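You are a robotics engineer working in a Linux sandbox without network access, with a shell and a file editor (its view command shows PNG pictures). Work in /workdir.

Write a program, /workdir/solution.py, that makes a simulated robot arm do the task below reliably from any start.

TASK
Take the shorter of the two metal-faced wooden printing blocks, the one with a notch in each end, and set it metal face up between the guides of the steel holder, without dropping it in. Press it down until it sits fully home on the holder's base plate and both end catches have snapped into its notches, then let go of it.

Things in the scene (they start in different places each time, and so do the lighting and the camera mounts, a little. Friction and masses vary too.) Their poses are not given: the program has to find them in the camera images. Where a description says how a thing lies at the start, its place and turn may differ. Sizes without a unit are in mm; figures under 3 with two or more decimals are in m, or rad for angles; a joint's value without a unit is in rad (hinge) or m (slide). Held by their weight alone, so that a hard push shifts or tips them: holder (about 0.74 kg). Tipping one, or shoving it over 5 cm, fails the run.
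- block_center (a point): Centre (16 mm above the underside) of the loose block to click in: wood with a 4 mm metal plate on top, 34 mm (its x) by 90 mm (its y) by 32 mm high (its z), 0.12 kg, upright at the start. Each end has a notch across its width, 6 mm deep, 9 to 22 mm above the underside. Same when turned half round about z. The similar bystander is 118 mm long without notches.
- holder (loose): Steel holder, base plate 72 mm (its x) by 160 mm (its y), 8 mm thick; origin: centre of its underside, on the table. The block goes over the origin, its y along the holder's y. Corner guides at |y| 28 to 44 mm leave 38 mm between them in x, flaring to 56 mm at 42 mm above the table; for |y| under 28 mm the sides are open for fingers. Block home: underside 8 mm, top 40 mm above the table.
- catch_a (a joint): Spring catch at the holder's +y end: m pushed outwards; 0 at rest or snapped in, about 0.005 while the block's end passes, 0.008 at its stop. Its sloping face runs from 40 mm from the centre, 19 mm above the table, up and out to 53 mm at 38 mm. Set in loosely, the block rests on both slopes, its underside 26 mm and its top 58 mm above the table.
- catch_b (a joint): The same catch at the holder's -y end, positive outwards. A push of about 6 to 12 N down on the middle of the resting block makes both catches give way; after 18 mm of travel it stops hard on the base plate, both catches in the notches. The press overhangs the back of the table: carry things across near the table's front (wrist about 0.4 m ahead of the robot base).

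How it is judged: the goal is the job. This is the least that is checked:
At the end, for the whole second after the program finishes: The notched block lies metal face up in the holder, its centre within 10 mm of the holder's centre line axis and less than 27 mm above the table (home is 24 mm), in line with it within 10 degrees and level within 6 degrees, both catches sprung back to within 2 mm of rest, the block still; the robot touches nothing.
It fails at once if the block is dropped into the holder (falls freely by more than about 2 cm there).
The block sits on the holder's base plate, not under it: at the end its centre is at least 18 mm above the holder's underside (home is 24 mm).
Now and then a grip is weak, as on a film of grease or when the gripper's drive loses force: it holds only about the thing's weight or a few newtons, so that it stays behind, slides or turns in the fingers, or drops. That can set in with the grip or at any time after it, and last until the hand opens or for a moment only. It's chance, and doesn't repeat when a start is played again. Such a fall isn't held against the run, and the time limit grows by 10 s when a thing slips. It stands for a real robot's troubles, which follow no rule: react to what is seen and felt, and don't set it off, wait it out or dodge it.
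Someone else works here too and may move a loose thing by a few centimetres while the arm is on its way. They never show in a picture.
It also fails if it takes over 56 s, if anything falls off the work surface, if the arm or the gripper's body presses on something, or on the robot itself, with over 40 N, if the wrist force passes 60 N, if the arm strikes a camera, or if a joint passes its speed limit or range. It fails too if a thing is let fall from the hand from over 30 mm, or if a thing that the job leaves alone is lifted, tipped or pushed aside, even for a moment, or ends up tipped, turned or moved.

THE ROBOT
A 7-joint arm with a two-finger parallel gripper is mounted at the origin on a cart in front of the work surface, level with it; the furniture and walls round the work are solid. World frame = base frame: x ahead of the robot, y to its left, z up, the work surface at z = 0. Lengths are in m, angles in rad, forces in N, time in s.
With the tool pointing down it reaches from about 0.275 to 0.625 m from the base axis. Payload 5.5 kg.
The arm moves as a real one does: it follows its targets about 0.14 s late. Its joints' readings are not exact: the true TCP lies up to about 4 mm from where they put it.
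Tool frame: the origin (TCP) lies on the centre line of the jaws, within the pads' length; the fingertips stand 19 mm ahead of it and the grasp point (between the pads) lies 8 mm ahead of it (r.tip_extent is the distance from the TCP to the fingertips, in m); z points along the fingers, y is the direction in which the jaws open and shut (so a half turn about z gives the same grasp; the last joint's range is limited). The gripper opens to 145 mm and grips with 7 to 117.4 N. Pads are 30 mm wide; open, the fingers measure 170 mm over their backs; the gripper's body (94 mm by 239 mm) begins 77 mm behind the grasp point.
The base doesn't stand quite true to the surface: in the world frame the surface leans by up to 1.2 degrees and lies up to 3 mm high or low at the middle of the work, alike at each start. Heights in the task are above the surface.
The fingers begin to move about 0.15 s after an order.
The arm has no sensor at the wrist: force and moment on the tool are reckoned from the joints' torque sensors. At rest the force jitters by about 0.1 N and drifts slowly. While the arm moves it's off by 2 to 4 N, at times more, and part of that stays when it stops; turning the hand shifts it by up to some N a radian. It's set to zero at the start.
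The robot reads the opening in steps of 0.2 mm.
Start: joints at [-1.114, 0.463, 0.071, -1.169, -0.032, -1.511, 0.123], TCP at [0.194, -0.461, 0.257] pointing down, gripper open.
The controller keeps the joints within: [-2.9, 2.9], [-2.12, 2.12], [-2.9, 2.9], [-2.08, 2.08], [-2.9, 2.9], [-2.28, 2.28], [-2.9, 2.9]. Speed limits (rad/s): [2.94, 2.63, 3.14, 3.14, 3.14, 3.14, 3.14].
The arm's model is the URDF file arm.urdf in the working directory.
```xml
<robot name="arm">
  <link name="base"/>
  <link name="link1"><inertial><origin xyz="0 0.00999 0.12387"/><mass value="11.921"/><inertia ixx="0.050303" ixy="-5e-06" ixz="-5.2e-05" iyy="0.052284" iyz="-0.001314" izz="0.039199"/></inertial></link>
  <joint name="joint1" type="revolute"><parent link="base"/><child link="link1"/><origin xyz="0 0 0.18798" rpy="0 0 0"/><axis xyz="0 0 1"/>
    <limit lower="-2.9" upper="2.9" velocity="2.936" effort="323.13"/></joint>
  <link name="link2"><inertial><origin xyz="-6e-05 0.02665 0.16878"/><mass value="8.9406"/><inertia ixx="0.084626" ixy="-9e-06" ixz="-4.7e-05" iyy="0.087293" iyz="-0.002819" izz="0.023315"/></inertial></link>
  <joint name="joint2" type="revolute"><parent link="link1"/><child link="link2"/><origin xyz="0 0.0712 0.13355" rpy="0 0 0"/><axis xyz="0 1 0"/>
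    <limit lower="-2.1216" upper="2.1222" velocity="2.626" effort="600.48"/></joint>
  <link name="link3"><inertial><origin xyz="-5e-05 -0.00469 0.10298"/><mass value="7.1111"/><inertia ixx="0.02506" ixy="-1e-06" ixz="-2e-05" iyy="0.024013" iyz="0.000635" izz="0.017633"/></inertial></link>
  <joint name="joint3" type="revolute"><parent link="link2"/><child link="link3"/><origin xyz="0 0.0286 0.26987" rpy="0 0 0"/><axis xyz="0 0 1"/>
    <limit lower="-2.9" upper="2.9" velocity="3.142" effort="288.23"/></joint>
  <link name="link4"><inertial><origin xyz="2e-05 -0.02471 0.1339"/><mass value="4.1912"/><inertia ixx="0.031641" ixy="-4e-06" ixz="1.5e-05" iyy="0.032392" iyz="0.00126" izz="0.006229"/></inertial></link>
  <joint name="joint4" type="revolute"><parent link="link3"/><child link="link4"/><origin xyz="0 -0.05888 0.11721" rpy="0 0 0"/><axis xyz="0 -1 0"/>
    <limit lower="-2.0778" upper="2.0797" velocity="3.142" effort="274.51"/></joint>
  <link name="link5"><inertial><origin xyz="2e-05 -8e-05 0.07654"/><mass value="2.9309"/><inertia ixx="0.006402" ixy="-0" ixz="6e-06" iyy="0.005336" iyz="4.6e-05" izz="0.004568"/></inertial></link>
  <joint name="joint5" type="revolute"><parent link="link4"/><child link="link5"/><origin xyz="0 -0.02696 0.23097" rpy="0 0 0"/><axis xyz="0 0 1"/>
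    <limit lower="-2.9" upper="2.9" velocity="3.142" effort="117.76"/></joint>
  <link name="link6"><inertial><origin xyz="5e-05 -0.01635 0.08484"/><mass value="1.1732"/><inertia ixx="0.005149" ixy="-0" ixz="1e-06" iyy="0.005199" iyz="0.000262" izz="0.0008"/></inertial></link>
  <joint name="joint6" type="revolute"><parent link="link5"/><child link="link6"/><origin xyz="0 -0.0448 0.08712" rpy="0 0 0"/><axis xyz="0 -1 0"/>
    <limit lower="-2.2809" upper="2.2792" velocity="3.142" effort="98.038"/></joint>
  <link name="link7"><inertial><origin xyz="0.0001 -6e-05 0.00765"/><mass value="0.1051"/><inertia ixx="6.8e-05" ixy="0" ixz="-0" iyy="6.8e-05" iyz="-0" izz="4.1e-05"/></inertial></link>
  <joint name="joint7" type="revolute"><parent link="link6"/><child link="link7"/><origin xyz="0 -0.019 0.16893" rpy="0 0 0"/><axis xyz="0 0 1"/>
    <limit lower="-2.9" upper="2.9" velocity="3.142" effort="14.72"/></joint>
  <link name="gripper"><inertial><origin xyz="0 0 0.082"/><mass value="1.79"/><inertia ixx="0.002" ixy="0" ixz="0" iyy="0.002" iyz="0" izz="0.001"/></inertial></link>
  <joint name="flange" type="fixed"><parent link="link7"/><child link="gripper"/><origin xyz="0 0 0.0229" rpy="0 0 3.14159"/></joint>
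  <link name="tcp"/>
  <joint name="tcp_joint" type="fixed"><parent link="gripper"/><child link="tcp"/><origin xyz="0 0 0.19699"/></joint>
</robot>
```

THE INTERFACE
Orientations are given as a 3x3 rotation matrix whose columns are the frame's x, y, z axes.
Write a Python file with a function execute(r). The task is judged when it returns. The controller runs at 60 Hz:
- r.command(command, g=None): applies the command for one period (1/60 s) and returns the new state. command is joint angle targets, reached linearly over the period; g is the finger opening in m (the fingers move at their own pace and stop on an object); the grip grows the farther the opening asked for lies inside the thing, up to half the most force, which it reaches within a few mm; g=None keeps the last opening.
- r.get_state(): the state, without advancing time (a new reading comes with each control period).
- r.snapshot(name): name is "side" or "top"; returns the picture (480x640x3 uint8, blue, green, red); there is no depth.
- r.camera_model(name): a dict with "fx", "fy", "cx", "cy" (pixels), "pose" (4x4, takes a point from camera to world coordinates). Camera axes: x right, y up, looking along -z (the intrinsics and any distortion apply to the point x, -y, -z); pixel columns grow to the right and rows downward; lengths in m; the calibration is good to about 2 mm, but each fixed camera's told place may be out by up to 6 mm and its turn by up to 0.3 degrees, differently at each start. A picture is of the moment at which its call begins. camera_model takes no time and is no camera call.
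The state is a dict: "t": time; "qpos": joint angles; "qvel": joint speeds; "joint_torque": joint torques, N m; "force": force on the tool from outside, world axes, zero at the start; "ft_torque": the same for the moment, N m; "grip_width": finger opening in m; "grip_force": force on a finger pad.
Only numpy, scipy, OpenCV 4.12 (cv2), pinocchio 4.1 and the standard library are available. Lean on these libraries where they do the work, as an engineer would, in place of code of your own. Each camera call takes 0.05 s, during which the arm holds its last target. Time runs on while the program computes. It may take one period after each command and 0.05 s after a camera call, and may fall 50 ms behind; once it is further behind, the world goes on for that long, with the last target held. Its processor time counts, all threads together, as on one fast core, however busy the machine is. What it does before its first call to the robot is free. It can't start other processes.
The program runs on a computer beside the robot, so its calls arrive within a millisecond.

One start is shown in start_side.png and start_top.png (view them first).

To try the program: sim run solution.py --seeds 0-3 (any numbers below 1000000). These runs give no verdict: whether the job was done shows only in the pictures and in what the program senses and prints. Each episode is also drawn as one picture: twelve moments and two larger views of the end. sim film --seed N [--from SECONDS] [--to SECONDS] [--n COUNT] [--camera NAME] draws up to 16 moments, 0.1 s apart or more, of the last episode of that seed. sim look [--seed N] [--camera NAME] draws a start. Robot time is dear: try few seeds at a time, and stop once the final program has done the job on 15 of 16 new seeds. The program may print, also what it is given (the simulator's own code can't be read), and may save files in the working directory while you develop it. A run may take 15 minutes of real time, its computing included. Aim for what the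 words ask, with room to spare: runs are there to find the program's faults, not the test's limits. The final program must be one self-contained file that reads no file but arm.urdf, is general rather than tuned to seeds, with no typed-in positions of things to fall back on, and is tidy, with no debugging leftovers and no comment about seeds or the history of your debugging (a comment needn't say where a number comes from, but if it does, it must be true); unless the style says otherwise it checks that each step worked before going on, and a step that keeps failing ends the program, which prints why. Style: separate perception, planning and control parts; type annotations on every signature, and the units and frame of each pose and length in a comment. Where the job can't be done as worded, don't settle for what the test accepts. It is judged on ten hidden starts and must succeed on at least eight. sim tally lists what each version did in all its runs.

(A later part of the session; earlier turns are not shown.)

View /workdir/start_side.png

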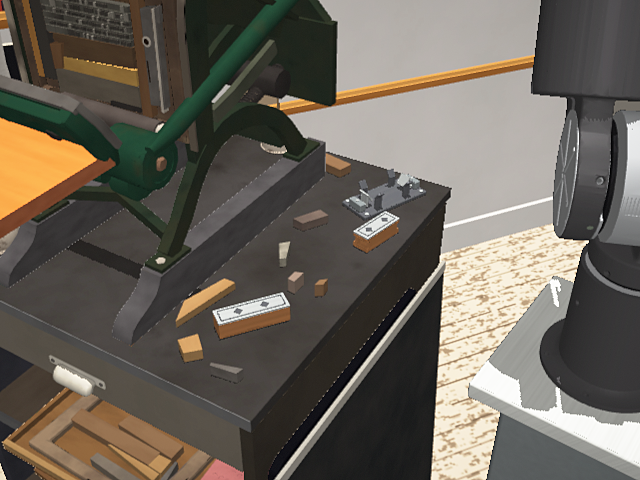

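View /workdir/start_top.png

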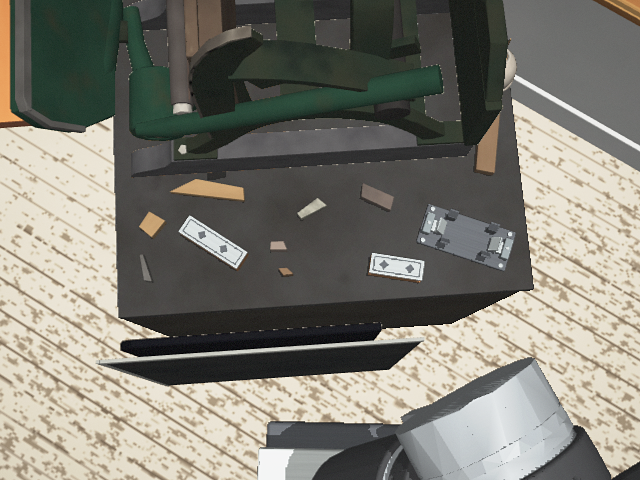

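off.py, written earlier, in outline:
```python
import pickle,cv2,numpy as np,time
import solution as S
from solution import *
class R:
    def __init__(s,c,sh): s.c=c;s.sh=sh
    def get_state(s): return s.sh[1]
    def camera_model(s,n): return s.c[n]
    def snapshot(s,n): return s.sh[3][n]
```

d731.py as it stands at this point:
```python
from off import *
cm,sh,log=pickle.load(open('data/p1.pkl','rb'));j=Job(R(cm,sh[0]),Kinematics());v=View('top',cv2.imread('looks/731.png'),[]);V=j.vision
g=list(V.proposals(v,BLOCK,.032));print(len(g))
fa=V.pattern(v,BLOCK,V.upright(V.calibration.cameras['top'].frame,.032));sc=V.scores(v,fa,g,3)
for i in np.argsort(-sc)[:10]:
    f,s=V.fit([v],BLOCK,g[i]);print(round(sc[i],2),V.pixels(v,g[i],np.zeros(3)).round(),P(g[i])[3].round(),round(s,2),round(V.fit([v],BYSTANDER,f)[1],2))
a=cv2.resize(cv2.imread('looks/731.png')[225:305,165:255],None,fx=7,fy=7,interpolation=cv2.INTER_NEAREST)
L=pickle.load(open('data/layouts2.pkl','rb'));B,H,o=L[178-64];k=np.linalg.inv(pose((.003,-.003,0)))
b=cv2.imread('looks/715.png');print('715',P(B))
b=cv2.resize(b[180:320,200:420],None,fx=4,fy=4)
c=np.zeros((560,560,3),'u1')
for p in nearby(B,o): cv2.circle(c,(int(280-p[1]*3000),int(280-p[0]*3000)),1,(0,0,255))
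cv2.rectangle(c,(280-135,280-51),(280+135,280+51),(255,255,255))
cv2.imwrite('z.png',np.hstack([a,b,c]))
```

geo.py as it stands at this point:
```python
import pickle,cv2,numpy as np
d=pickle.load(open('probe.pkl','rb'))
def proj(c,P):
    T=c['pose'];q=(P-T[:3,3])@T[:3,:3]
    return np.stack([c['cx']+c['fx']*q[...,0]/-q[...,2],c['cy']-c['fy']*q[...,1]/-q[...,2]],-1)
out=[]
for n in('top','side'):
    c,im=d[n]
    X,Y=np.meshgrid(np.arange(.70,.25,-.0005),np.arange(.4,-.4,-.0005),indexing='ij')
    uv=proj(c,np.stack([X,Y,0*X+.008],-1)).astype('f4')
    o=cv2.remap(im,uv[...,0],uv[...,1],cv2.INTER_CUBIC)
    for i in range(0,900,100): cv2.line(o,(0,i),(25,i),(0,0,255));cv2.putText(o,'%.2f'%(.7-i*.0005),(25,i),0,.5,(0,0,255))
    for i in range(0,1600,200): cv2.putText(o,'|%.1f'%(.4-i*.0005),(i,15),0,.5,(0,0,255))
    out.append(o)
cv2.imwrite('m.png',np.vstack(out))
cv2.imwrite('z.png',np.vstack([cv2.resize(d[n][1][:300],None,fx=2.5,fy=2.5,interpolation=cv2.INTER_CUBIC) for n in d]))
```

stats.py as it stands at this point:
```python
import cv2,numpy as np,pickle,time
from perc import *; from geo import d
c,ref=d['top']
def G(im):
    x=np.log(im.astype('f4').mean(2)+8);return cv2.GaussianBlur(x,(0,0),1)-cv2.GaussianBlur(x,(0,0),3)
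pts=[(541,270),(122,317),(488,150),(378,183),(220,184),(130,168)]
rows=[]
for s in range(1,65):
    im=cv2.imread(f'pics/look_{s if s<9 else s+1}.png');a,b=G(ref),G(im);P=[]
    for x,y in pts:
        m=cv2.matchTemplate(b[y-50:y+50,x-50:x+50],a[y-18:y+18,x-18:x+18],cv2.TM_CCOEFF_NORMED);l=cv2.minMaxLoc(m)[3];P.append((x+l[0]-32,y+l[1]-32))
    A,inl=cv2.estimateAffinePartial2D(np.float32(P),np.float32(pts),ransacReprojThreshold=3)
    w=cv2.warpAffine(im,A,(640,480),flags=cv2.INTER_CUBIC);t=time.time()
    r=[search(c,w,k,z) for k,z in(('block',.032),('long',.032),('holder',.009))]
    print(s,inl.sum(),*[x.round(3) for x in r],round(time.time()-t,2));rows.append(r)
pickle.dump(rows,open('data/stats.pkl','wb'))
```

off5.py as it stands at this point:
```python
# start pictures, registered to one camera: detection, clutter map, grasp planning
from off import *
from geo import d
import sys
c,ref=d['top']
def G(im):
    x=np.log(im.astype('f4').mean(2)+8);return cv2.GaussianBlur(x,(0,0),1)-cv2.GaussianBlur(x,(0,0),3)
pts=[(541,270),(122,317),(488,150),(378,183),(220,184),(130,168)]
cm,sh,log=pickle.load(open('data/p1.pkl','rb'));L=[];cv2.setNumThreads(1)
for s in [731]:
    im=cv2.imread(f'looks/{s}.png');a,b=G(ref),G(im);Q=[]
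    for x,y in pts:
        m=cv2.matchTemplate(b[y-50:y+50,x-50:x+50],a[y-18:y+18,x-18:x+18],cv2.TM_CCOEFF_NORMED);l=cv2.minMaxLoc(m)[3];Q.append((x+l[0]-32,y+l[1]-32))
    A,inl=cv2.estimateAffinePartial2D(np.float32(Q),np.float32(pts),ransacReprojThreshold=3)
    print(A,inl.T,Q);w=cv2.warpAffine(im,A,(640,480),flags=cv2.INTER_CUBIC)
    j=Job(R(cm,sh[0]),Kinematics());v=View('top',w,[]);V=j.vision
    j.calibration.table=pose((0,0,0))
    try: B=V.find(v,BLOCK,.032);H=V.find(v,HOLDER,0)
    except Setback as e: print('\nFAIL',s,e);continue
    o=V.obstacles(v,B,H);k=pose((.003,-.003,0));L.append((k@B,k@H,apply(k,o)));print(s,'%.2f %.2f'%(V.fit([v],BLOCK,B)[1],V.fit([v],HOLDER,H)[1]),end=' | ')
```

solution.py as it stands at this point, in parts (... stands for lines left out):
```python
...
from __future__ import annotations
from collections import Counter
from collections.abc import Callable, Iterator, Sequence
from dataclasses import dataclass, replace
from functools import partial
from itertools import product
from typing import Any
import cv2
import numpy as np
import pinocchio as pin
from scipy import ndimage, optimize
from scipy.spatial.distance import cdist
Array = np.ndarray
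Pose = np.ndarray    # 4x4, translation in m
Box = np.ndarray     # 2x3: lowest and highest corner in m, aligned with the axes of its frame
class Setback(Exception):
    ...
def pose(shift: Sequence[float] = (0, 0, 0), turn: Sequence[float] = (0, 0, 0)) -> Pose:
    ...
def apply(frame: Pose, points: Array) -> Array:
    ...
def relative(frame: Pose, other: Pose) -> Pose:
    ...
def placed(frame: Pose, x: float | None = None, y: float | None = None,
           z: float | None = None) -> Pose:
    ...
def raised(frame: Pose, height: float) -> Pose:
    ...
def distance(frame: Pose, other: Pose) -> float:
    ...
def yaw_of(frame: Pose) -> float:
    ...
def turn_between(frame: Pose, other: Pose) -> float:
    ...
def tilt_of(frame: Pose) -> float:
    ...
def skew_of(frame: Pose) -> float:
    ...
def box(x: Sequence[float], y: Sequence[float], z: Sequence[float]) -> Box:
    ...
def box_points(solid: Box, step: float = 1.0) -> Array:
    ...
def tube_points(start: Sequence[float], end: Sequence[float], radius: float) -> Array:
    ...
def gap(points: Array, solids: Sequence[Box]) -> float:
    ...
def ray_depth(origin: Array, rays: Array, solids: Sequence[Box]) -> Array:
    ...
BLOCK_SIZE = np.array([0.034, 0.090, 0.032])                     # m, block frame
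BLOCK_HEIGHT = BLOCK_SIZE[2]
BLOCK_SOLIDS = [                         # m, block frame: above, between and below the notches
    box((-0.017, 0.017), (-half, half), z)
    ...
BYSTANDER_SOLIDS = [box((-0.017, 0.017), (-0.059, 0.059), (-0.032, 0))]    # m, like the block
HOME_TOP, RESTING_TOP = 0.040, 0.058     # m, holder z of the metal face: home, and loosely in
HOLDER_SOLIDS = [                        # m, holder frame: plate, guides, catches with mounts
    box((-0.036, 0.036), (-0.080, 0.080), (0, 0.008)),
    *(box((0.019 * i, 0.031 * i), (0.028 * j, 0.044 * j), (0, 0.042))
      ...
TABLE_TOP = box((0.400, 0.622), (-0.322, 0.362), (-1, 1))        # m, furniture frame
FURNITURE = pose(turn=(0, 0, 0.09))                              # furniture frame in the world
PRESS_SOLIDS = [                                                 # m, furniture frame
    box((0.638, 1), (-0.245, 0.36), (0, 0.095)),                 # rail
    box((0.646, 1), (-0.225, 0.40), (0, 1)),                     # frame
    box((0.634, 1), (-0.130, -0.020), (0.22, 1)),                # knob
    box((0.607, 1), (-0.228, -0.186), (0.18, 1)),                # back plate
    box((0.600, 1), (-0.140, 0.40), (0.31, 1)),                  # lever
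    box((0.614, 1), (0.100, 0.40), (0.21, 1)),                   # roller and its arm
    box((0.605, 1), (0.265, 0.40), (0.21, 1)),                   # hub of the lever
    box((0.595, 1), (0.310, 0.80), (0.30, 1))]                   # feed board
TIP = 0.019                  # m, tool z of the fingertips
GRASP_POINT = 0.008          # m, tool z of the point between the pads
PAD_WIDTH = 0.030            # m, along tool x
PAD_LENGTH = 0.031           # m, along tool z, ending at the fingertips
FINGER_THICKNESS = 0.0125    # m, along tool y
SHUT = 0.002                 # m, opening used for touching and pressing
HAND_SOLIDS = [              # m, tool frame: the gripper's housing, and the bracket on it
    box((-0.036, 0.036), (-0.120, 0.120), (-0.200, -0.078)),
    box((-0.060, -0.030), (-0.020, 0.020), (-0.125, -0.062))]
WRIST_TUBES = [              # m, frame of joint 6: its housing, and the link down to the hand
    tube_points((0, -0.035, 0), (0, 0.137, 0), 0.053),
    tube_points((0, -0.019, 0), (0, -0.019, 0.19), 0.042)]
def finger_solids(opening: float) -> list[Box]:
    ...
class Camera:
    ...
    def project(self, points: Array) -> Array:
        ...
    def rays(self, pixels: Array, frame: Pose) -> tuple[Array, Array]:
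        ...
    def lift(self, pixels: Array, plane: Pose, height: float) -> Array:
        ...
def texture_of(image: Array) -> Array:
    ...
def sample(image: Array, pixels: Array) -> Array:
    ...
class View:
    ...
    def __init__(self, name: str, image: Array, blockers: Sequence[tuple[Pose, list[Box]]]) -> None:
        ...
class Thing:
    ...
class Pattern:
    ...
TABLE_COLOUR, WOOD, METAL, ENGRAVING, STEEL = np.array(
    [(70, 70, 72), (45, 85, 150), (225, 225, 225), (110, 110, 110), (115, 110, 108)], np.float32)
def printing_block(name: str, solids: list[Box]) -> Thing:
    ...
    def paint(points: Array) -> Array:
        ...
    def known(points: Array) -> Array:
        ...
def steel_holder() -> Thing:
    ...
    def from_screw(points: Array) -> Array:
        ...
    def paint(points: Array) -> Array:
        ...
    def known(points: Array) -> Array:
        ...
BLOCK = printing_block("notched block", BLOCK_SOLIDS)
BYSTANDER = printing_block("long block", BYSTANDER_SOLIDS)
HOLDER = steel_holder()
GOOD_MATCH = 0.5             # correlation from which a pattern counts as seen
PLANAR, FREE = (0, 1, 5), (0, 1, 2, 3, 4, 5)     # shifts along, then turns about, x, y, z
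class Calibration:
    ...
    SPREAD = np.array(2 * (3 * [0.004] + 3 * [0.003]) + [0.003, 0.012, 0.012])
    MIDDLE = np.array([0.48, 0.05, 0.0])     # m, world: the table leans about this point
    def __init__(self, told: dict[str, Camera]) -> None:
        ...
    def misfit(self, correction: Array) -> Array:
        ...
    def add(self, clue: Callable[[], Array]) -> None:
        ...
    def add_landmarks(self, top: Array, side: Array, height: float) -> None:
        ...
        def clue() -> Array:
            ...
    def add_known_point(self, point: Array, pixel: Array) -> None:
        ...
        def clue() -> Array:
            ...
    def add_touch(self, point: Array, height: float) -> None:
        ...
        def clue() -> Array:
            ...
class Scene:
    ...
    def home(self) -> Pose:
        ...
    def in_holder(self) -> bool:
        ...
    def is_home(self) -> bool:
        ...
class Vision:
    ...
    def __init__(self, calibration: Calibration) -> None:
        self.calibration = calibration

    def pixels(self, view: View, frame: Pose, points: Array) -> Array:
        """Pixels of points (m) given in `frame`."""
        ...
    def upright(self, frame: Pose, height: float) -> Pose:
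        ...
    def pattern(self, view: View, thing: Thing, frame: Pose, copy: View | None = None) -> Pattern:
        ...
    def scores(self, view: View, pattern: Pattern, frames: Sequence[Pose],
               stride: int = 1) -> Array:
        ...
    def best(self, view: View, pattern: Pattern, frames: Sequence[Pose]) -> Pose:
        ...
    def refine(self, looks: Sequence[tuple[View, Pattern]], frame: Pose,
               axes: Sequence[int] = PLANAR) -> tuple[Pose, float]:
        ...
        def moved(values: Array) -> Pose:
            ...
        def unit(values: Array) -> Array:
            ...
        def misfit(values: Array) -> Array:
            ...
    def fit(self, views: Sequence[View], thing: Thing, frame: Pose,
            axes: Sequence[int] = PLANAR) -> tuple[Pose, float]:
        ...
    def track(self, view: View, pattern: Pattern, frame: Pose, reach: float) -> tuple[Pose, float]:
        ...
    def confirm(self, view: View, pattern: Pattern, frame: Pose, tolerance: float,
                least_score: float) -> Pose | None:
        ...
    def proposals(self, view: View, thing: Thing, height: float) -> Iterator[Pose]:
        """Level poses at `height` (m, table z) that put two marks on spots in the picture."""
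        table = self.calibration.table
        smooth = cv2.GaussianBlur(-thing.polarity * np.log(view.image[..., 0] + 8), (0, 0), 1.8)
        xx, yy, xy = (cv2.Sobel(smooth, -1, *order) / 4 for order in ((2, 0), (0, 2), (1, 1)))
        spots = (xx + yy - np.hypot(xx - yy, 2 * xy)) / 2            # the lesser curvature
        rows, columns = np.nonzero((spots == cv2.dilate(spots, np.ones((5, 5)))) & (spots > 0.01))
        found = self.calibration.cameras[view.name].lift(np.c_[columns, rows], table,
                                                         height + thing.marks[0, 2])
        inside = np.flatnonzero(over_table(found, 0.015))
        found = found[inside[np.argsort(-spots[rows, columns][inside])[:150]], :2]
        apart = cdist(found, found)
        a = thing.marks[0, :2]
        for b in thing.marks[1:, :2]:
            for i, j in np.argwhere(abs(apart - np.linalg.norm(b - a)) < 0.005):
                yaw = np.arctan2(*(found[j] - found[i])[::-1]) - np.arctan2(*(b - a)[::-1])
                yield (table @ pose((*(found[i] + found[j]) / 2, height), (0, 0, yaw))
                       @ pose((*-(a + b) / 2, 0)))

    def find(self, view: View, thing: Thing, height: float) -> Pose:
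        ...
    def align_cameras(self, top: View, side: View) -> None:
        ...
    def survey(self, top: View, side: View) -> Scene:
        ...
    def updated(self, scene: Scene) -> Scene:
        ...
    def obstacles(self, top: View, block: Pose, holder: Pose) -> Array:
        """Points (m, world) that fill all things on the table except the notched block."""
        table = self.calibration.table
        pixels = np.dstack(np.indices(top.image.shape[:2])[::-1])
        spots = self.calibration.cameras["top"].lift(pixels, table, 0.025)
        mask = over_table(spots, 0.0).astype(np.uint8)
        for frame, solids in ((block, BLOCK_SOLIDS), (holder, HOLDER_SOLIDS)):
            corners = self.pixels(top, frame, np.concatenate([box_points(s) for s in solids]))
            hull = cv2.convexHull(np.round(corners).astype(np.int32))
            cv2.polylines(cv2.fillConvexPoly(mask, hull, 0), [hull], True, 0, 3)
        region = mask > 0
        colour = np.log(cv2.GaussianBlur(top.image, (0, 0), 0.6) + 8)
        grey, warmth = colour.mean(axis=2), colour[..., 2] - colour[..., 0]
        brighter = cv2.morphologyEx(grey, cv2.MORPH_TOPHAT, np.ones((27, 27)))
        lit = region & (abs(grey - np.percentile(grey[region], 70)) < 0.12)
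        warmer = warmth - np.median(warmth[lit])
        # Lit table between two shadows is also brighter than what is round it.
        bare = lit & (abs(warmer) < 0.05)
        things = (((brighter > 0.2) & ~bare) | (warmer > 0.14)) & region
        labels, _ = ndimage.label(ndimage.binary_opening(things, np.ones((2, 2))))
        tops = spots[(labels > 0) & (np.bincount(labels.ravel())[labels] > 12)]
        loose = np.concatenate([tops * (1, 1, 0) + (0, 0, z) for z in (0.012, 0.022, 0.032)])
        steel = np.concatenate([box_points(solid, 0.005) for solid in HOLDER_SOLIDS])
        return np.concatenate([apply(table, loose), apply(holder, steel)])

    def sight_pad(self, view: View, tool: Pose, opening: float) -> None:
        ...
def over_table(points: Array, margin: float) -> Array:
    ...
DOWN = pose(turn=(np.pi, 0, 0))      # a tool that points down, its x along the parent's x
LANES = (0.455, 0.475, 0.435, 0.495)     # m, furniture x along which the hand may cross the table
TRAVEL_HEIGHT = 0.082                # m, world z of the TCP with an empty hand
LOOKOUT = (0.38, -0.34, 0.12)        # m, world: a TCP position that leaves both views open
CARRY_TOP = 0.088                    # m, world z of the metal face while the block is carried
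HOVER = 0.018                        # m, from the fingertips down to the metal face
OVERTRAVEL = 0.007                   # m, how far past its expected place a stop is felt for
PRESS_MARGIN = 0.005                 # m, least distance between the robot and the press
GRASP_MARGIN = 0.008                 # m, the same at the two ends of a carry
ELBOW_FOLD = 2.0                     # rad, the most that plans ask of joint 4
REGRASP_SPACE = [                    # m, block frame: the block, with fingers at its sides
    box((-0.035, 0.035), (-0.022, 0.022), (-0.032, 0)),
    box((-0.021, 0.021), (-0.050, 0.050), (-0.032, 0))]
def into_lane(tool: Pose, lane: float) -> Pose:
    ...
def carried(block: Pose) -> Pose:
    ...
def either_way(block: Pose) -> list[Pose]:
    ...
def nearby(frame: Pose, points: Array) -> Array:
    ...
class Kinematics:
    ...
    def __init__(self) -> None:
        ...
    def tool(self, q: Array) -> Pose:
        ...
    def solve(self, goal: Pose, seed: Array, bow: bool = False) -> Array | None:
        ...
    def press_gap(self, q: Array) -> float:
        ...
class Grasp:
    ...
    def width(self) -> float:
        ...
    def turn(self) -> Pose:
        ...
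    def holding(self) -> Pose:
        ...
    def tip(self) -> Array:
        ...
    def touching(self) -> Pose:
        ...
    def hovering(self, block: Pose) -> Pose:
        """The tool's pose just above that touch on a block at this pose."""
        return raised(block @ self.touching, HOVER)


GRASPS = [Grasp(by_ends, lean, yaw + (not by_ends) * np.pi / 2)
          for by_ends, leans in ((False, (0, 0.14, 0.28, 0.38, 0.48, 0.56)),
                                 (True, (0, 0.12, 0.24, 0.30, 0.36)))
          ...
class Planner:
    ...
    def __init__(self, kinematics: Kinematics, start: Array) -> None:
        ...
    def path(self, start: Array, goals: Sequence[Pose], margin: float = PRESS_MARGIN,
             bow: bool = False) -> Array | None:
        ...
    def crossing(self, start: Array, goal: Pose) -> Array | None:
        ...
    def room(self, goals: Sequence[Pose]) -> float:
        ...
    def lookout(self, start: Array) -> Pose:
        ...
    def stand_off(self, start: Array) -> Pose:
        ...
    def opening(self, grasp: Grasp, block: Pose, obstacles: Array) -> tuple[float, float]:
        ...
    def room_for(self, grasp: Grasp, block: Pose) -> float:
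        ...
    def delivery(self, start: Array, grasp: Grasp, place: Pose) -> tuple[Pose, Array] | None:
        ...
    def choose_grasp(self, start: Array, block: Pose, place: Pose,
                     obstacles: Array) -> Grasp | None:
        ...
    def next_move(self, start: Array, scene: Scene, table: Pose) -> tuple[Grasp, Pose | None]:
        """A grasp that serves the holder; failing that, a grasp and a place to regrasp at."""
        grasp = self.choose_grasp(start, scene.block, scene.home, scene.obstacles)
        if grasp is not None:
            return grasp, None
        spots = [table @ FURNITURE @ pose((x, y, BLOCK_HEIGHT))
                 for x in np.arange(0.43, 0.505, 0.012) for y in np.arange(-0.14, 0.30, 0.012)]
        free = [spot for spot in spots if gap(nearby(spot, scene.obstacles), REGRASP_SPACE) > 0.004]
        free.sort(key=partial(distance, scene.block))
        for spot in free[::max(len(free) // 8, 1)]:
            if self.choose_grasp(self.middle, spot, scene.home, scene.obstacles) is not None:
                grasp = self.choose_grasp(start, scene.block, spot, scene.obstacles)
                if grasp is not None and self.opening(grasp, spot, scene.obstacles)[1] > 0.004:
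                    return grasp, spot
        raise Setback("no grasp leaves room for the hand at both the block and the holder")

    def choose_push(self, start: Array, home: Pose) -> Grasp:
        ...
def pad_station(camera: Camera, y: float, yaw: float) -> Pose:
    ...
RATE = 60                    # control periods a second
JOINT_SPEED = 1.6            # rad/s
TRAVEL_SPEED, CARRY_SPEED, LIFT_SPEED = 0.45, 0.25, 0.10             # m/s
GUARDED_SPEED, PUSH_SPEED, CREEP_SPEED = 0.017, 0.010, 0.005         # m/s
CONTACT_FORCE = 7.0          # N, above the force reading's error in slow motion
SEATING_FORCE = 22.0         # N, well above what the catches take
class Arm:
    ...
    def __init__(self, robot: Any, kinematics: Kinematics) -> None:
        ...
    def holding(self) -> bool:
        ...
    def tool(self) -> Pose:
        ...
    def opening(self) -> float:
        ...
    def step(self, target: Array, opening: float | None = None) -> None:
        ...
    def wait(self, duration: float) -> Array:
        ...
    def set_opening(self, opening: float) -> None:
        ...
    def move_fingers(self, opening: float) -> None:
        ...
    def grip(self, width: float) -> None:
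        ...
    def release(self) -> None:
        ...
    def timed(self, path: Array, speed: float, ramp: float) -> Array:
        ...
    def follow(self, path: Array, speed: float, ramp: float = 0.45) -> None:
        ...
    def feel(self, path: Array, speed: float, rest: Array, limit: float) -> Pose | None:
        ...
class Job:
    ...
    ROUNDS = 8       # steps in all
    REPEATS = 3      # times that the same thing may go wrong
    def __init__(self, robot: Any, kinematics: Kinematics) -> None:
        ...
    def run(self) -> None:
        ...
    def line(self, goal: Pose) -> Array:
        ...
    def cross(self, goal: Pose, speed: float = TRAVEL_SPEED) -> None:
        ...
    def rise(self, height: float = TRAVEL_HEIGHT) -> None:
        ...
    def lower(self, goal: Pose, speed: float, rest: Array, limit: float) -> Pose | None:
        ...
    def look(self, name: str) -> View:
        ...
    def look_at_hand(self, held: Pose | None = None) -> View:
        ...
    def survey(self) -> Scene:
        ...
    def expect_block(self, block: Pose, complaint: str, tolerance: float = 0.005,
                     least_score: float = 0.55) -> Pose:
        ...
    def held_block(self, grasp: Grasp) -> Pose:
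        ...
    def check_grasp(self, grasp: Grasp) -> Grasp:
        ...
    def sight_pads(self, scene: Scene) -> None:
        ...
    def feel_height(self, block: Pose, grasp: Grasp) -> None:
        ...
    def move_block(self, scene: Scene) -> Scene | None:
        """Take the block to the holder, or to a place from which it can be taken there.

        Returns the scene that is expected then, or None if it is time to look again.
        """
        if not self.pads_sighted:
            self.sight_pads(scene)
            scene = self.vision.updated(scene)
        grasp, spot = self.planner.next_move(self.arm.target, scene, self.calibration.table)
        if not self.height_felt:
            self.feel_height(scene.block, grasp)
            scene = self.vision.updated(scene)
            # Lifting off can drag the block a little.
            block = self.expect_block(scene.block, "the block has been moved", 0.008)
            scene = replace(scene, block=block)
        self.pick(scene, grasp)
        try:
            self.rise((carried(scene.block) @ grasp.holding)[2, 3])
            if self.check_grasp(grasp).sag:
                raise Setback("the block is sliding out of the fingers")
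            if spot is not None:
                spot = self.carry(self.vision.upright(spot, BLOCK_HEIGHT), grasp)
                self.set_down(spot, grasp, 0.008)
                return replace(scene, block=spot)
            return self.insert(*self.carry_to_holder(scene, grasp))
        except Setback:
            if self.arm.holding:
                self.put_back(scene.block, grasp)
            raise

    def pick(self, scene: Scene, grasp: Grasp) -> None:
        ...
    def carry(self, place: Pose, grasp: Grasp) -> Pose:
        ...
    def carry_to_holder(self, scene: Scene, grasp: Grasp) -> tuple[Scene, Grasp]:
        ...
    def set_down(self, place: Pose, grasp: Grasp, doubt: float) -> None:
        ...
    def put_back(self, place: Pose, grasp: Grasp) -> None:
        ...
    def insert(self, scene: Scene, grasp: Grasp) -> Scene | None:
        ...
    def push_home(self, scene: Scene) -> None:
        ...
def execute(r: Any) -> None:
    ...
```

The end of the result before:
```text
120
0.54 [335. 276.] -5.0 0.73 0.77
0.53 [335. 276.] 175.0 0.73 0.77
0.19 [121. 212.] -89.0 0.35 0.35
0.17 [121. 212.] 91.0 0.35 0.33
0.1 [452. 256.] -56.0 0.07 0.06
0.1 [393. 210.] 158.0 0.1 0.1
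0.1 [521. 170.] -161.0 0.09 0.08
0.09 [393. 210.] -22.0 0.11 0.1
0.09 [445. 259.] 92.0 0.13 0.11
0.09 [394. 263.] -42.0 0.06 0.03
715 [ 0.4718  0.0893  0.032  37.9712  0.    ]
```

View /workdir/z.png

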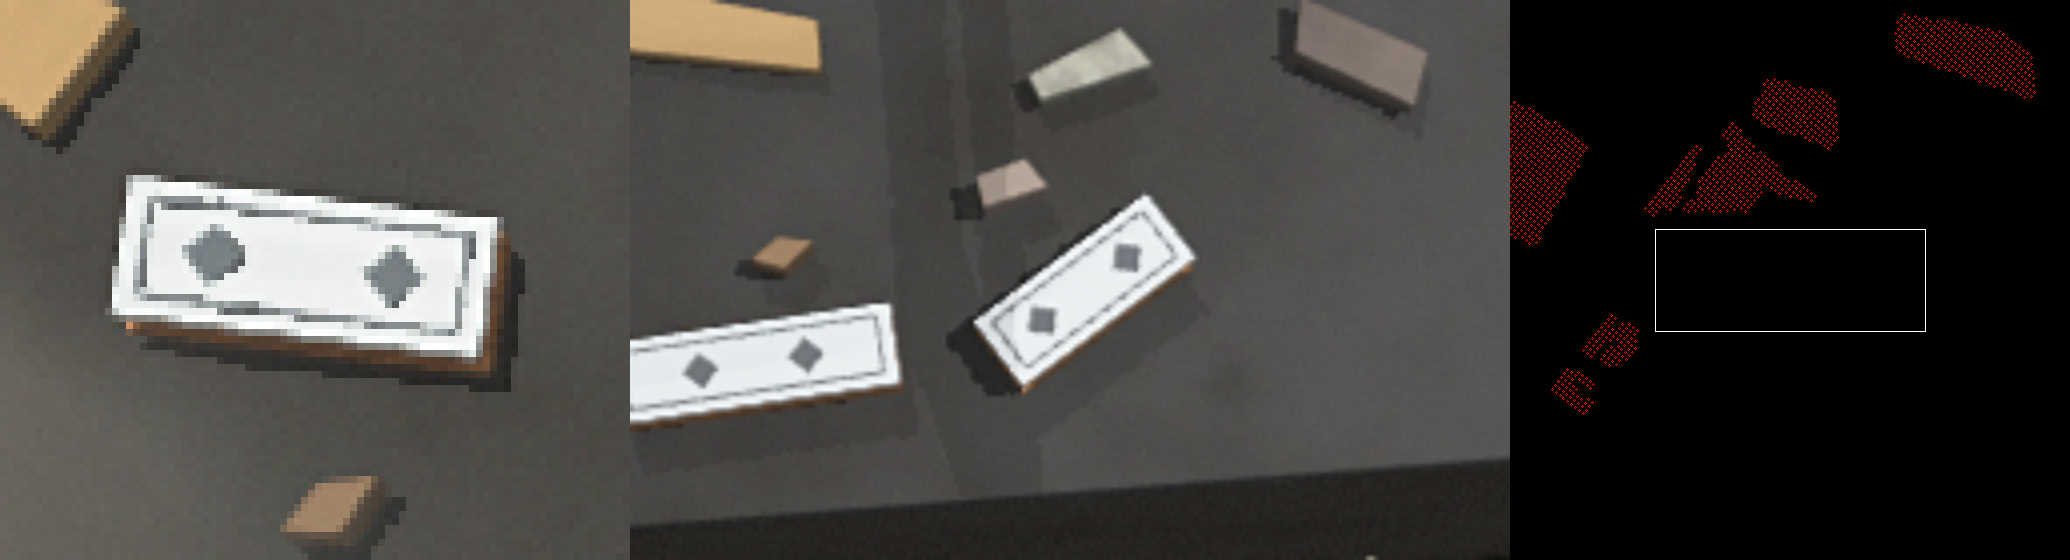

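```bash
cd /workdir && cat > d731.py <<'E'
from off import *
cm,sh,log=pickle.load(open('data/p1.pkl','rb'));j=Job(R(cm,sh[0]),Kinematics());v=View('top',cv2.imread('looks/731.png'),[]);V=j.vision
smooth = cv2.GaussianBlur(np.log(v.image[..., 0] + 8), (0, 0), 1.8)
xx, yy, xy = (cv2.Sobel(smooth, -1, *order) / 4 for order in ((2, 0), (0, 2), (1, 1)))
spots = (xx + yy - np.hypot(xx - yy, 2 * xy)) / 2
for x,y in((195,261),(221,264)): print(spots[y-3:y+4,x-3:x+4].round(4))
r,c=np.nonzero((spots == cv2.dilate(spots, np.ones((5, 5)))) & (spots > 0.01));k=(abs(r-262)<12)&(abs(c-208)<30)
print(np.c_[c[k],r[k]],spots[r[k],c[k]]);p=V.calibration.cameras['top'].lift(np.c_[c[k],r[k]],np.eye(4),.032);print(cdist(p,p).round(4))
E
python3 d731.py
```

```text
[[-0.0412 -0.0302 -0.0175 -0.0095 -0.0089 -0.0174 -0.0339]
 [-0.0167  0.0032  0.0186  0.0247  0.0248  0.019   0.0014]
 [-0.0029  0.0188  0.0319  0.0359  0.0364  0.0369  0.0277]
 [ 0.0015  0.0234  0.0341  0.0353  0.0359  0.0386  0.0332]
 [-0.0027  0.0214  0.0342  0.0352  0.0341  0.0358  0.0288]
 [-0.0196  0.0011  0.0161  0.0235  0.0259  0.0263  0.0096]
 [-0.0406 -0.0291 -0.0167 -0.0092 -0.0091 -0.0171 -0.0302]]
[[-0.0301 -0.0176 -0.0083 -0.0064 -0.0121 -0.0253 -0.0395]
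 [-0.0109  0.0109  0.0224  0.0234  0.0183  0.003  -0.0213]
 [ 0.0022  0.0252  0.041   0.0401  0.0377  0.0216 -0.0078]
 [ 0.0069  0.0292  0.0442  0.0433  0.0428  0.0251 -0.0037]
 [ 0.0034  0.0285  0.0366  0.0371  0.0369  0.0218 -0.0075]
 [-0.0111  0.0124  0.0211  0.0237  0.0217  0.0091 -0.0182]
 [-0.0329 -0.0154 -0.0025  0.002  -0.0023 -0.0156 -0.0326]]
[[224 254]
 [197 261]
 [220 264]
 [235 267]
 [187 271]] [0.011  0.0386 0.0442 0.0114 0.0164]
[[0.     0.0456 0.0177 0.0283 0.0664]
 [0.0456 0.     0.0381 0.0633 0.023 ]
 [0.0177 0.0381 0.     0.0252 0.055 ]
 [0.0283 0.0633 0.0252 0.     0.0788]
 [0.0664 0.023  0.055  0.0788 0.    ]]
```

```bash
cd /workdir && cp solution.py v22.py && python3 - <<'E'
s=open('solution.py').read()
def rep(a,b):
    global s
    assert s.count(a)==1,a
    s=s.replace(a,b)
rep('''        spots = (xx + yy - np.hypot(xx - yy, 2 * xy)) / 2            # the lesser curvature
''','''        curvature = (xx + yy - np.hypot(xx - yy, 2 * xy)) / 2        # the lesser of the two
        spots = cv2.GaussianBlur(np.maximum(curvature, 0), (0, 0), 1.3)      # rounds flat peaks
''')
rep("& (spots > 0.01))","& (spots > 0.005))")
rep("(True, (0, 0.12, 0.24, 0.30, 0.36)))","(True, (0, 0.12, 0.18, 0.24, 0.30, 0.36)))")
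rep('''        self.calibration = calibration

    def pixels(''','''        self.calibration = calibration
        self.wary = True     # count dull grey patches in the shade as things

    def pixels(''')
rep('''        bare = lit & (abs(warmer) < 0.05)
        things = (((brighter > 0.2) & ~bare) | (warmer > 0.14)) & region
''','''        bare = (abs(glare) < 0.12 if self.wary else glare < 0.12) & (abs(warmer) < 0.05)
        things = (((brighter > 0.2) & ~bare) | (warmer > 0.14)) & region
''')
rep('''        lit = region & (abs(grey - np.percentile(grey[region], 70)) < 0.12)
        warmer = warmth - np.median(warmth[lit])
''','''        glare = grey - np.percentile(grey[region], 70)       # 0 on the fully lit table
        warmer = warmth - np.median(warmth[region & (abs(glare) < 0.12)])
''')
rep('''        grasp, spot = self.planner.next_move(self.arm.target, scene, self.calibration.table)
''','''        try:
            grasp, spot = self.planner.next_move(self.arm.target, scene, self.calibration.table)
        except Setback:
            self.vision.wary = False     # what is in the way may be only a half shadow
            raise
''')
open('solution.py','w').write(s)
E
cat > det.py <<'E'
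# detection margins on all stills
from off import *
from geo import d
import multiprocessing as mp
c,ref=d['top']
def G(im):
    x=np.log(im.astype('f4').mean(2)+8);return cv2.GaussianBlur(x,(0,0),1)-cv2.GaussianBlur(x,(0,0),3)
pts=[(541,270),(122,317),(488,150),(378,183),(220,184),(130,168)]
cm,sh,log=pickle.load(open('data/p1.pkl','rb'));cv2.setNumThreads(1)
def one(f):
    im=cv2.imread(f);a,b=G(ref),G(im);Q=[]
    for x,y in pts:
        m=cv2.matchTemplate(b[y-50:y+50,x-50:x+50],a[y-18:y+18,x-18:x+18],cv2.TM_CCOEFF_NORMED);l=cv2.minMaxLoc(m)[3];Q.append((x+l[0]-32,y+l[1]-32))
    A,inl=cv2.estimateAffinePartial2D(np.float32(Q),np.float32(pts),ransacReprojThreshold=3)
    v=View('top',cv2.warpAffine(im,A,(640,480),flags=cv2.INTER_CUBIC),[]);V=Job(R(cm,sh[0]),Kinematics()).vision;r=[];X=[]
    for th,h in((BLOCK,.032),(HOLDER,0)):
        try: T=V.find(v,th,h)
        except Setback: print('FAIL',f,th.name);return
        g=list(V.proposals(v,th,h));e=[distance(T,x)+.03*skew_of(relative(T,x)) for x in g];X.append(T)
        r+=[min(e)*1000,sum(x<.003 for x in e),V.fit([v],th,T)[1]]
    r.append(r[2]-V.fit([v],BYSTANDER,X[0])[1])
    k=pose((.003,-.003,0));o=V.obstacles(v,*X);V.wary=False;o2=V.obstacles(v,*X)
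    return r,(k@X[0],k@X[1],apply(k,o),apply(k,o2),f)
F=[f'pics/look_{s if s<9 else s+1}.png' for s in range(1,65)]+[f'looks/{s}.png' for s in range(601,761)]
with mp.Pool(4) as p: res=[x for x in p.map(one,F) if x]
print(len(res));print(np.percentile([x[0] for x in res],[0,2,50,98,100],axis=0).round(2))
pickle.dump([x[1] for x in res],open('data/layouts3.pkl','wb'))
E
OMP_NUM_THREADS=1 python3 det.py; sed -n '/def obstacles/,/def sight_pad/p' solution.py
```

```text
224
[[0.11 2.   0.82 0.09 5.   0.7  0.18]
 [0.25 2.   0.86 0.18 5.   0.77 0.22]
 [0.87 2.   0.91 0.47 6.   0.85 0.26]
 [1.61 2.   0.94 0.87 6.   0.9  0.35]
 [2.24 2.   0.94 1.01 6.   0.91 0.38]]
    def obstacles(self, top: View, block: Pose, holder: Pose) -> Array:
        """Points (m, world) that fill all things on the table except the notched block."""
        table = self.calibration.table
        pixels = np.dstack(np.indices(top.image.shape[:2])[::-1])
        spots = self.calibration.cameras["top"].lift(pixels, table, 0.025)
        mask = over_table(spots, 0.0).astype(np.uint8)
        for frame, solids in ((block, BLOCK_SOLIDS), (holder, HOLDER_SOLIDS)):
            corners = self.pixels(top, frame, np.concatenate([box_points(s) for s in solids]))
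            hull = cv2.convexHull(np.round(corners).astype(np.int32))
            cv2.polylines(cv2.fillConvexPoly(mask, hull, 0), [hull], True, 0, 3)
        region = mask > 0
        colour = np.log(cv2.GaussianBlur(top.image, (0, 0), 0.6) + 8)
        grey, warmth = colour.mean(axis=2), colour[..., 2] - colour[..., 0]
        brighter = cv2.morphologyEx(grey, cv2.MORPH_TOPHAT, np.ones((27, 27)))
        glare = grey - np.percentile(grey[region], 70)       # 0 on the fully lit table
        warmer = warmth - np.median(warmth[region & (abs(glare) < 0.12)])
        # Lit table between two shadows is also brighter than what is round it.
        bare = (abs(glare) < 0.12 if self.wary else glare < 0.12) & (abs(warmer) < 0.05)
        things = (((brighter > 0.2) & ~bare) | (warmer > 0.14)) & region
        labels, _ = ndimage.label(ndimage.binary_opening(things, np.ones((2, 2))))
        tops = spots[(labels > 0) & (np.bincount(labels.ravel())[labels] > 12)]
        loose = np.concatenate([tops * (1, 1, 0) + (0, 0, z) for z in (0.012, 0.022, 0.032)])
        steel = np.concatenate([box_points(solid, 0.005) for solid in HOLDER_SOLIDS])
        return np.concatenate([apply(table, loose), apply(holder, steel)])

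    def sight_pad(self, view: View, tool: Pose, opening: float) -> None:
```

```bash
cd /workdir && cat > pl.py <<'E'
from off import *
import multiprocessing as mp,collections,sys
L=pickle.load(open('data/layouts3.pkl','rb'));D=pickle.load(open('data/dead.pkl','rb'))
cm,shots,log,corr=pickle.load(open('data/r_268614.pkl','rb'));j=Job(R(cm,(0,shots[0][1])),Kinematics());PL=j.planner;q=log[-1]['qpos']
def one(k):
    rng=np.random.default_rng(k);B,H,o,o2,f=L[k%len(L)];mode=k//len(L)
    if mode in(1,2):
        for _ in range(60):
            a=rng.uniform(0,6.3);N=pose(rng.uniform(.015,.035)*np.array([np.cos(a),np.sin(a),0]))@B
            if gap(nearby(N,o2),BLOCK_SOLIDS)>.012 and over_table(N[:3,3],-.025) and N[0,3]<.555: B=N;break
    if mode==3:   # holder near the base, block far back
        H=pose((rng.uniform(.45,.48),rng.uniform(-.11,-.05),0),(0,0,rng.uniform(-.25,.25)));B=pose((rng.uniform(.5,.555),rng.uniform(.05,.12),.032),(0,0,rng.uniform(0,3.14)))
        _,_,_,o=D[-1];o=o[(o[:,1]>.04)|(o[:,0]>.52)];o=o[np.linalg.norm(o[:,:2]-B[:2,3],axis=1)>.07];o=o2=np.r_[o,apply(H,np.concatenate([box_points(s,.005) for s in HOLDER_SOLIDS]))]
    for n,ob in enumerate((o,o2)):
        t=time.process_time()
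        try: g,sp=PL.next_move(q,Scene(None,B,H,True,ob),np.eye(4));return mode,('direct' if sp is None else 'regrasp')+'+'*n,time.process_time()-t,None
        except Setback: pass
    return mode,'dead',time.process_time()-t,(k,f,P(B)[[0,1,3]].round(3),P(H)[[0,1,3]].round(3))
if __name__=='__main__':
  with mp.Pool(4) as p: res=p.map(one,range(3*len(L)+80),chunksize=8)
  for m in range(4): print(m,collections.Counter(r[1] for r in res if r[0]==m))
  for kind in('direct','regrasp','dead'): print(kind,np.percentile([r[2] for r in res if r[1]==kind] or [0],[50,95,100]).round(2))
  for r in res:
    if r[3]: print(r[0],*r[3])
E
OMP_NUM_THREADS=1 python3 pl.py; python3 - <<'E'
from off import *
L=pickle.load(open('data/layouts3.pkl','rb'));cm,sh,log=pickle.load(open('data/p1.pkl','rb'))
r=sorted(L,key=lambda l:len(l[3])-len(l[2]))[:5]+[l for l in L if '715' in l[4]];ims=[]
for B,H,o,o2,f in r:
    a=cv2.convertScaleAbs(cv2.imread(f)[150:330,110:560],alpha=1.6);b=np.zeros_like(a)
    for pts,c in((o,(0,0,255)),(o2,(255,255,255))):
        for p in pts[::2]: cv2.circle(b,(int(230-p[1]*560),int(90-(p[0]-.51)*560)),0,c)
    ims.append(np.hstack([a,b]))
cv2.imwrite('z.png',np.vstack([np.hstack(ims[i:i+2]) for i in(0,2,4)]))
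E
```

View /workdir/z.png

```text
0 Counter({'direct': 220, 'regrasp': 3, 'direct+': 1})
1 Counter({'direct': 211, 'regrasp': 9, 'dead': 4})
2 Counter({'direct': 212, 'regrasp': 7, 'dead': 5})
3 Counter({'direct': 69, 'dead': 9, 'regrasp': 2})
direct [0.22 0.33 0.7 ]
regrasp [1.27 2.5  6.57]
dead [2.74 4.95 5.  ]
1 246 pics/look_24.png [  0.495   0.255 -12.312] [  0.549  -0.181 162.098]
1 319 looks/632.png [ 0.528  0.093 66.818] [  0.487  -0.073 178.253]
1 359 looks/672.png [  0.484   0.14  -66.572] [ 0.531 -0.169 14.694]
1 441 looks/754.png [  0.509   0.301 -22.153] [  0.52   -0.176 166.829]
2 481 pics/look_35.png [ 0.531  0.082 30.429] [   0.521   -0.165 -173.298]
2 494 pics/look_48.png [   0.504    0.298 -102.525] [  0.564  -0.186 162.03 ]
2 586 looks/675.png [0.502 0.267 7.401] [  0.516  -0.18  178.617]
2 614 looks/703.png [0.512 0.152 7.469] [ 0.547 -0.153 -4.146]
2 639 looks/728.png [  0.551   0.08  -32.241] [  0.533  -0.132 179.821]
3 680 pics/look_10.png [ 0.534  0.075 54.808] [ 0.451 -0.102  0.935]
3 681 pics/look_11.png [ 0.551  0.104 42.518] [ 0.465 -0.092  8.411]
3 682 pics/look_12.png [ 0.551  0.079 35.922] [  0.463  -0.071 -13.365]
3 684 pics/look_14.png [ 0.547  0.061 49.883] [ 0.469 -0.077 -1.622]
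3 690 pics/look_20.png [0.515 0.064 0.019] [ 0.478 -0.052 -6.194]
3 701 pics/look_31.png [ 0.555  0.115 53.992] [ 0.478 -0.053  8.362]
3 721 pics/look_51.png [ 0.552  0.104 37.657] [ 0.461 -0.096 12.773]
3 725 pics/look_55.png [  0.547   0.084 147.252] [ 0.467 -0.058 -9.001]
3 737 looks/602.png [  0.548   0.075 153.419] [ 0.461 -0.101 -2.073]
```

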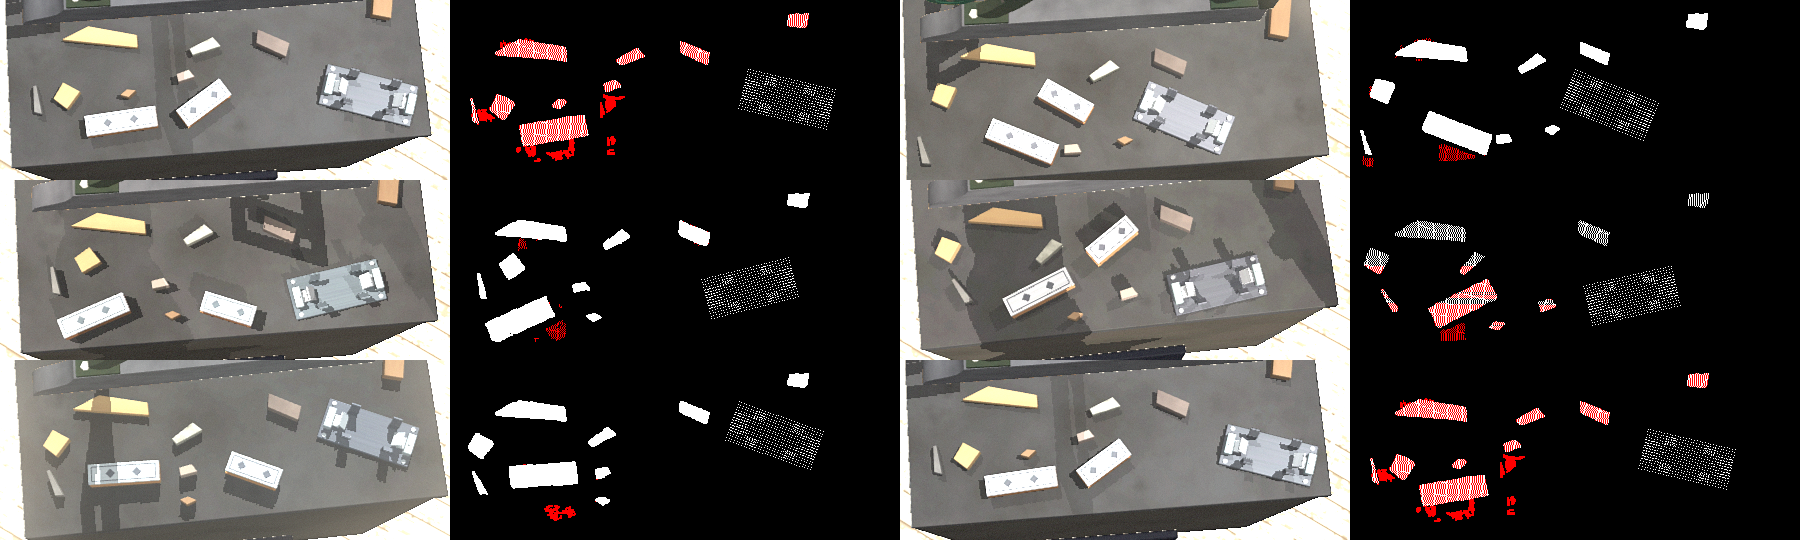

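```bash
cd /workdir && cat > pl2.py <<'E'
import pl
from pl import *
o_nm=PL.next_move
def nm(q,sc,t):
    global last
    last=sc;raise Setback()
PL.next_move=nm
for k in(246,319,359,441,481,494,586,614,639,680,690):
    one(k);B,H,ob=last.block,last.holder,last.obstacles;print(k,P(B)[[0,1,3]],P(H)[[0,1,3]])
    for g in GRASPS:
        a=PL.room_for(g,B)
        if a>0.004: print('    ','E' if g.by_ends else 's',g.lean,round(g.yaw,1),'press %.0f holder %.0f finger %.1f'%(1000*a,1000*max(PL.room_for(g,w) for w in either_way(H@pose((0,0,.04)))),1000*PL.opening(g,B,ob)[1]),PL.crossing(q,carried(B)@g.holding) is not None,PL.crossing(q,g.hovering(B)) is not None)
E
OMP_NUM_THREADS=1 python3 pl2.py
```

```text
246 [  0.4953   0.2551 -12.3117] [  0.5492  -0.1814 162.0978]
     E -0.36 3.1 press 57 holder 0 finger 0.6 True True
     E -0.3 3.1 press 51 holder 0 finger 0.6 True True
     E -0.24 3.1 press 45 holder 0 finger 0.6 True True
     E -0.18 3.1 press 40 holder 0 finger 0.6 True True
     E -0.12 3.1 press 32 holder 0 finger 0.6 True True
     E 0 0.0 press 10 holder 0 finger 0.6 True True
     E 0 3.1 press 10 holder 0 finger 0.6 True True
     E 0.12 0.0 press 32 holder 17 finger 0.6 True True
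     E 0.18 0.0 press 40 holder 27 finger 0.6 True True
     E 0.24 0.0 press 45 holder 38 finger 0.6 True True
     E 0.3 0.0 press 51 holder 45 finger 0.6 True True
     E 0.36 0.0 press 57 holder 50 finger 0.6 True True
319 [ 0.5283  0.0933 66.8177] [  0.4867  -0.0726 178.2527]
     s -0.28 1.6 press 22 holder 19 finger 0.0 True True
     s -0.14 1.6 press 7 holder 18 finger 0.0 True False
     s 0.14 4.7 press 7 holder 18 finger 0.0 True False
     s 0.28 4.7 press 22 holder 19 finger 0.0 True True
359 [  0.4838   0.1402 -66.5725] [ 0.5314 -0.1692 14.6943]
     s 0 1.6 press 40 holder 0 finger 2.5 True True
     s 0.14 1.6 press 64 holder 0 finger 1.4 True True
     s 0.28 1.6 press 97 holder 0 finger 0.2 True True
     E -0.36 3.1 press 8 holder 59 finger 0.0 True True
     E -0.3 3.1 press 6 holder 54 finger 0.0 True False
     E 0.3 0.0 press 6 holder 87 finger 0.0 True False
     E 0.36 0.0 press 8 holder 101 finger 0.0 True True
441 [  0.5086   0.3011 -22.1526] [  0.5201  -0.1761 166.8285]
     E -0.36 3.1 press 23 holder 0 finger 0.0 True True
     E -0.3 3.1 press 18 holder 0 finger 0.0 True True
     E -0.24 3.1 press 11 holder 0 finger 0.0 True False
     E -0.18 3.1 press 4 holder 0 finger 0.0 False False
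     E 0.18 0.0 press 4 holder 63 finger 0.0 False False
     E 0.24 0.0 press 11 holder 74 finger 0.0 True False
     E 0.3 0.0 press 18 holder 80 finger 0.0 True True
     E 0.36 0.0 press 23 holder 86 finger 0.0 True True
481 [ 0.5313  0.0818 30.429 ] [   0.5207   -0.1646 -173.2978]
     E -0.36 3.1 press 51 holder 0 finger 1.1 True True
     E -0.3 3.1 press 39 holder 0 finger 1.3 True True
     E -0.24 3.1 press 28 holder 0 finger 1.3 True True
     E -0.18 3.1 press 18 holder 0 finger 1.3 True True
     E -0.12 3.1 press 12 holder 0 finger 1.3 True True
     E 0 0.0 press 8 holder 3 finger 1.3 True True
     E 0.12 0.0 press 12 holder 44 finger 1.3 True True
     E 0.18 0.0 press 18 holder 63 finger 1.3 True True
     E 0.24 0.0 press 28 holder 1000 finger 1.3 True True
     E 0.3 0.0 press 39 holder 1000 finger 1.3 True True
     E 0.36 0.0 press 51 holder 1000 finger 1.1 True True
494 [   0.5035    0.2983 -102.5253] [  0.5645  -0.1862 162.0298]
     s -0.56 4.7 press 66 holder 39 finger 1.0 True True
     s -0.48 4.7 press 59 holder 36 finger 1.0 True True
     s -0.38 4.7 press 49 holder 23 finger 1.0 True True
     s -0.28 4.7 press 39 holder 0 finger 1.0 True True
     s -0.14 4.7 press 23 holder 0 finger 1.0 True True
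     s 0 1.6 press 6 holder 0 finger 1.0 True True
     s 0 4.7 press 6 holder 0 finger 1.0 True True
     s 0.14 1.6 press 23 holder 0 finger 1.0 True True
     s 0.28 1.6 press 39 holder 0 finger 1.0 True True
     s 0.38 1.6 press 49 holder 23 finger 1.0 True True
     s 0.48 1.6 press 59 holder 40 finger 1.0 True True
     s 0.56 1.6 press 66 holder 48 finger 1.0 True True
586 [0.5017 0.2667 7.4012] [  0.5155  -0.1796 178.6172]
     E -0.36 3.1 press 65 holder 0 finger 0.8 True True
     E -0.3 3.1 press 60 holder 0 finger 0.8 True True
     E -0.24 3.1 press 54 holder 0 finger 0.8 True True
     E -0.18 3.1 press 49 holder 0 finger 0.8 True True
     E -0.12 3.1 press 43 holder 0 finger 0.8 True True
     E 0 0.0 press 22 holder 6 finger 0.8 True True
     E 0 3.1 press 22 holder 6 finger 0.8 True True
     E 0.12 0.0 press 61 holder 49 finger 0.8 True True
     E 0.18 0.0 press 68 holder 70 finger 0.8 True True
     E 0.24 0.0 press 74 holder 1000 finger 0.8 True True
     E 0.3 0.0 press 80 holder 1000 finger 0.8 True True
     E 0.36 0.0 press 88 holder 1000 finger 0.8 True True
614 [0.5115 0.152  7.4688] [ 0.5472 -0.153  -4.1458]
     E -0.3 3.1 press 63 holder 0 finger 0.5 True True
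     E -0.24 3.1 press 58 holder 0 finger 0.5 True True
     E -0.18 3.1 press 52 holder 0 finger 0.5 True True
     E -0.12 3.1 press 45 holder 0 finger 0.5 True True
     E 0 0.0 press 22 holder 0 finger 0.5 True True
     E 0 3.1 press 22 holder 0 finger 0.5 True True
     E 0.12 0.0 press 61 holder 25 finger 0.5 True True
     E 0.18 0.0 press 75 holder 48 finger 0.5 True True
     E 0.24 0.0 press 82 holder 58 finger 0.5 True True
     E 0.3 0.0 press 87 holder 64 finger 0.5 True True
639 [  0.5512   0.0802 -32.2413] [  0.5334  -0.1317 179.8212]
680 [ 0.5344  0.0746 54.8084] [ 0.4509 -0.1023  0.9351]
     s -0.38 1.6 press 7 holder 43 finger 10.0 True False
     s 0.38 4.7 press 7 holder 43 finger 10.0 True False
     E -0.36 3.1 press 12 holder 0 finger 5.0 True True
     E -0.3 3.1 press 8 holder 0 finger 5.0 True False
     E 0.3 0.0 press 8 holder 0 finger 5.0 True False
     E 0.36 0.0 press 12 holder 0 finger 5.0 True True
690 [0.5147 0.0639 0.0191] [ 0.4782 -0.0524 -6.1937]
     E -0.24 3.1 press 76 holder 0 finger 0.0 True True
     E -0.18 3.1 press 70 holder 0 finger 0.0 True True
     E -0.12 3.1 press 61 holder 17 finger 0.0 True True
     E 0 0.0 press 27 holder 66 finger 0.0 True True
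     E 0.12 0.0 press 61 holder 1000 finger 0.0 True True
     E 0.18 0.0 press 70 holder 1000 finger 0.0 True True
     E 0.24 0.0 press 76 holder 0 finger 0.0 True True
```

```bash
cd /workdir && cp solution.py v23.py && sed -i 's/np.arange(0.43, 0.505, 0.012) for y in np.arange(-0.14, 0.30, 0.012)/np.arange(0.43, 0.54, 0.012) for y in np.arange(-0.20, 0.30, 0.012)/; s#len(free) // 8, 1#len(free) // 12, 1#' solution.py && OMP_NUM_THREADS=1 python3 pl.py | cut -c1-90
```

```text
0 Counter({'direct': 220, 'regrasp': 3, 'direct+': 1})
1 Counter({'direct': 211, 'regrasp': 9, 'dead': 4})
2 Counter({'direct': 212, 'regrasp': 6, 'dead': 6})
3 Counter({'direct': 69, 'dead': 7, 'regrasp': 4})
direct [0.21 0.33 0.6 ]
regrasp [1.73 4.55 4.71]
dead [4.66 6.62 6.68]
1 246 pics/look_24.png [  0.495   0.255 -12.312] [  0.549  -0.181 162.098]
1 319 looks/632.png [ 0.528  0.093 66.818] [  0.487  -0.073 178.253]
1 359 looks/672.png [  0.484   0.14  -66.572] [ 0.531 -0.169 14.694]
1 441 looks/754.png [  0.509   0.301 -22.153] [  0.52   -0.176 166.829]
2 481 pics/look_35.png [ 0.531  0.082 30.429] [   0.521   -0.165 -173.298]
2 494 pics/look_48.png [   0.504    0.298 -102.525] [  0.564  -0.186 162.03 ]
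2 583 looks/672.png [  0.529   0.141 -66.572] [ 0.531 -0.169 14.694]
2 586 looks/675.png [0.502 0.267 7.401] [  0.516  -0.18  178.617]
2 614 looks/703.png [0.512 0.152 7.469] [ 0.547 -0.153 -4.146]
2 639 looks/728.png [  0.551   0.08  -32.241] [  0.533  -0.132 179.821]
3 681 pics/look_11.png [ 0.551  0.104 42.518] [ 0.465 -0.092  8.411]
3 684 pics/look_14.png [ 0.547  0.061 49.883] [ 0.469 -0.077 -1.622]
3 690 pics/look_20.png [0.515 0.064 0.019] [ 0.478 -0.052 -6.194]
3 701 pics/look_31.png [ 0.555  0.115 53.992] [ 0.478 -0.053  8.362]
3 716 pics/look_46.png [  0.535   0.11  151.678] [ 0.475 -0.056  5.717]
3 725 pics/look_55.png [  0.547   0.084 147.252] [ 0.467 -0.058 -9.001]
3 737 looks/602.png [  0.548   0.075 153.419] [ 0.461 -0.101 -2.073]
```

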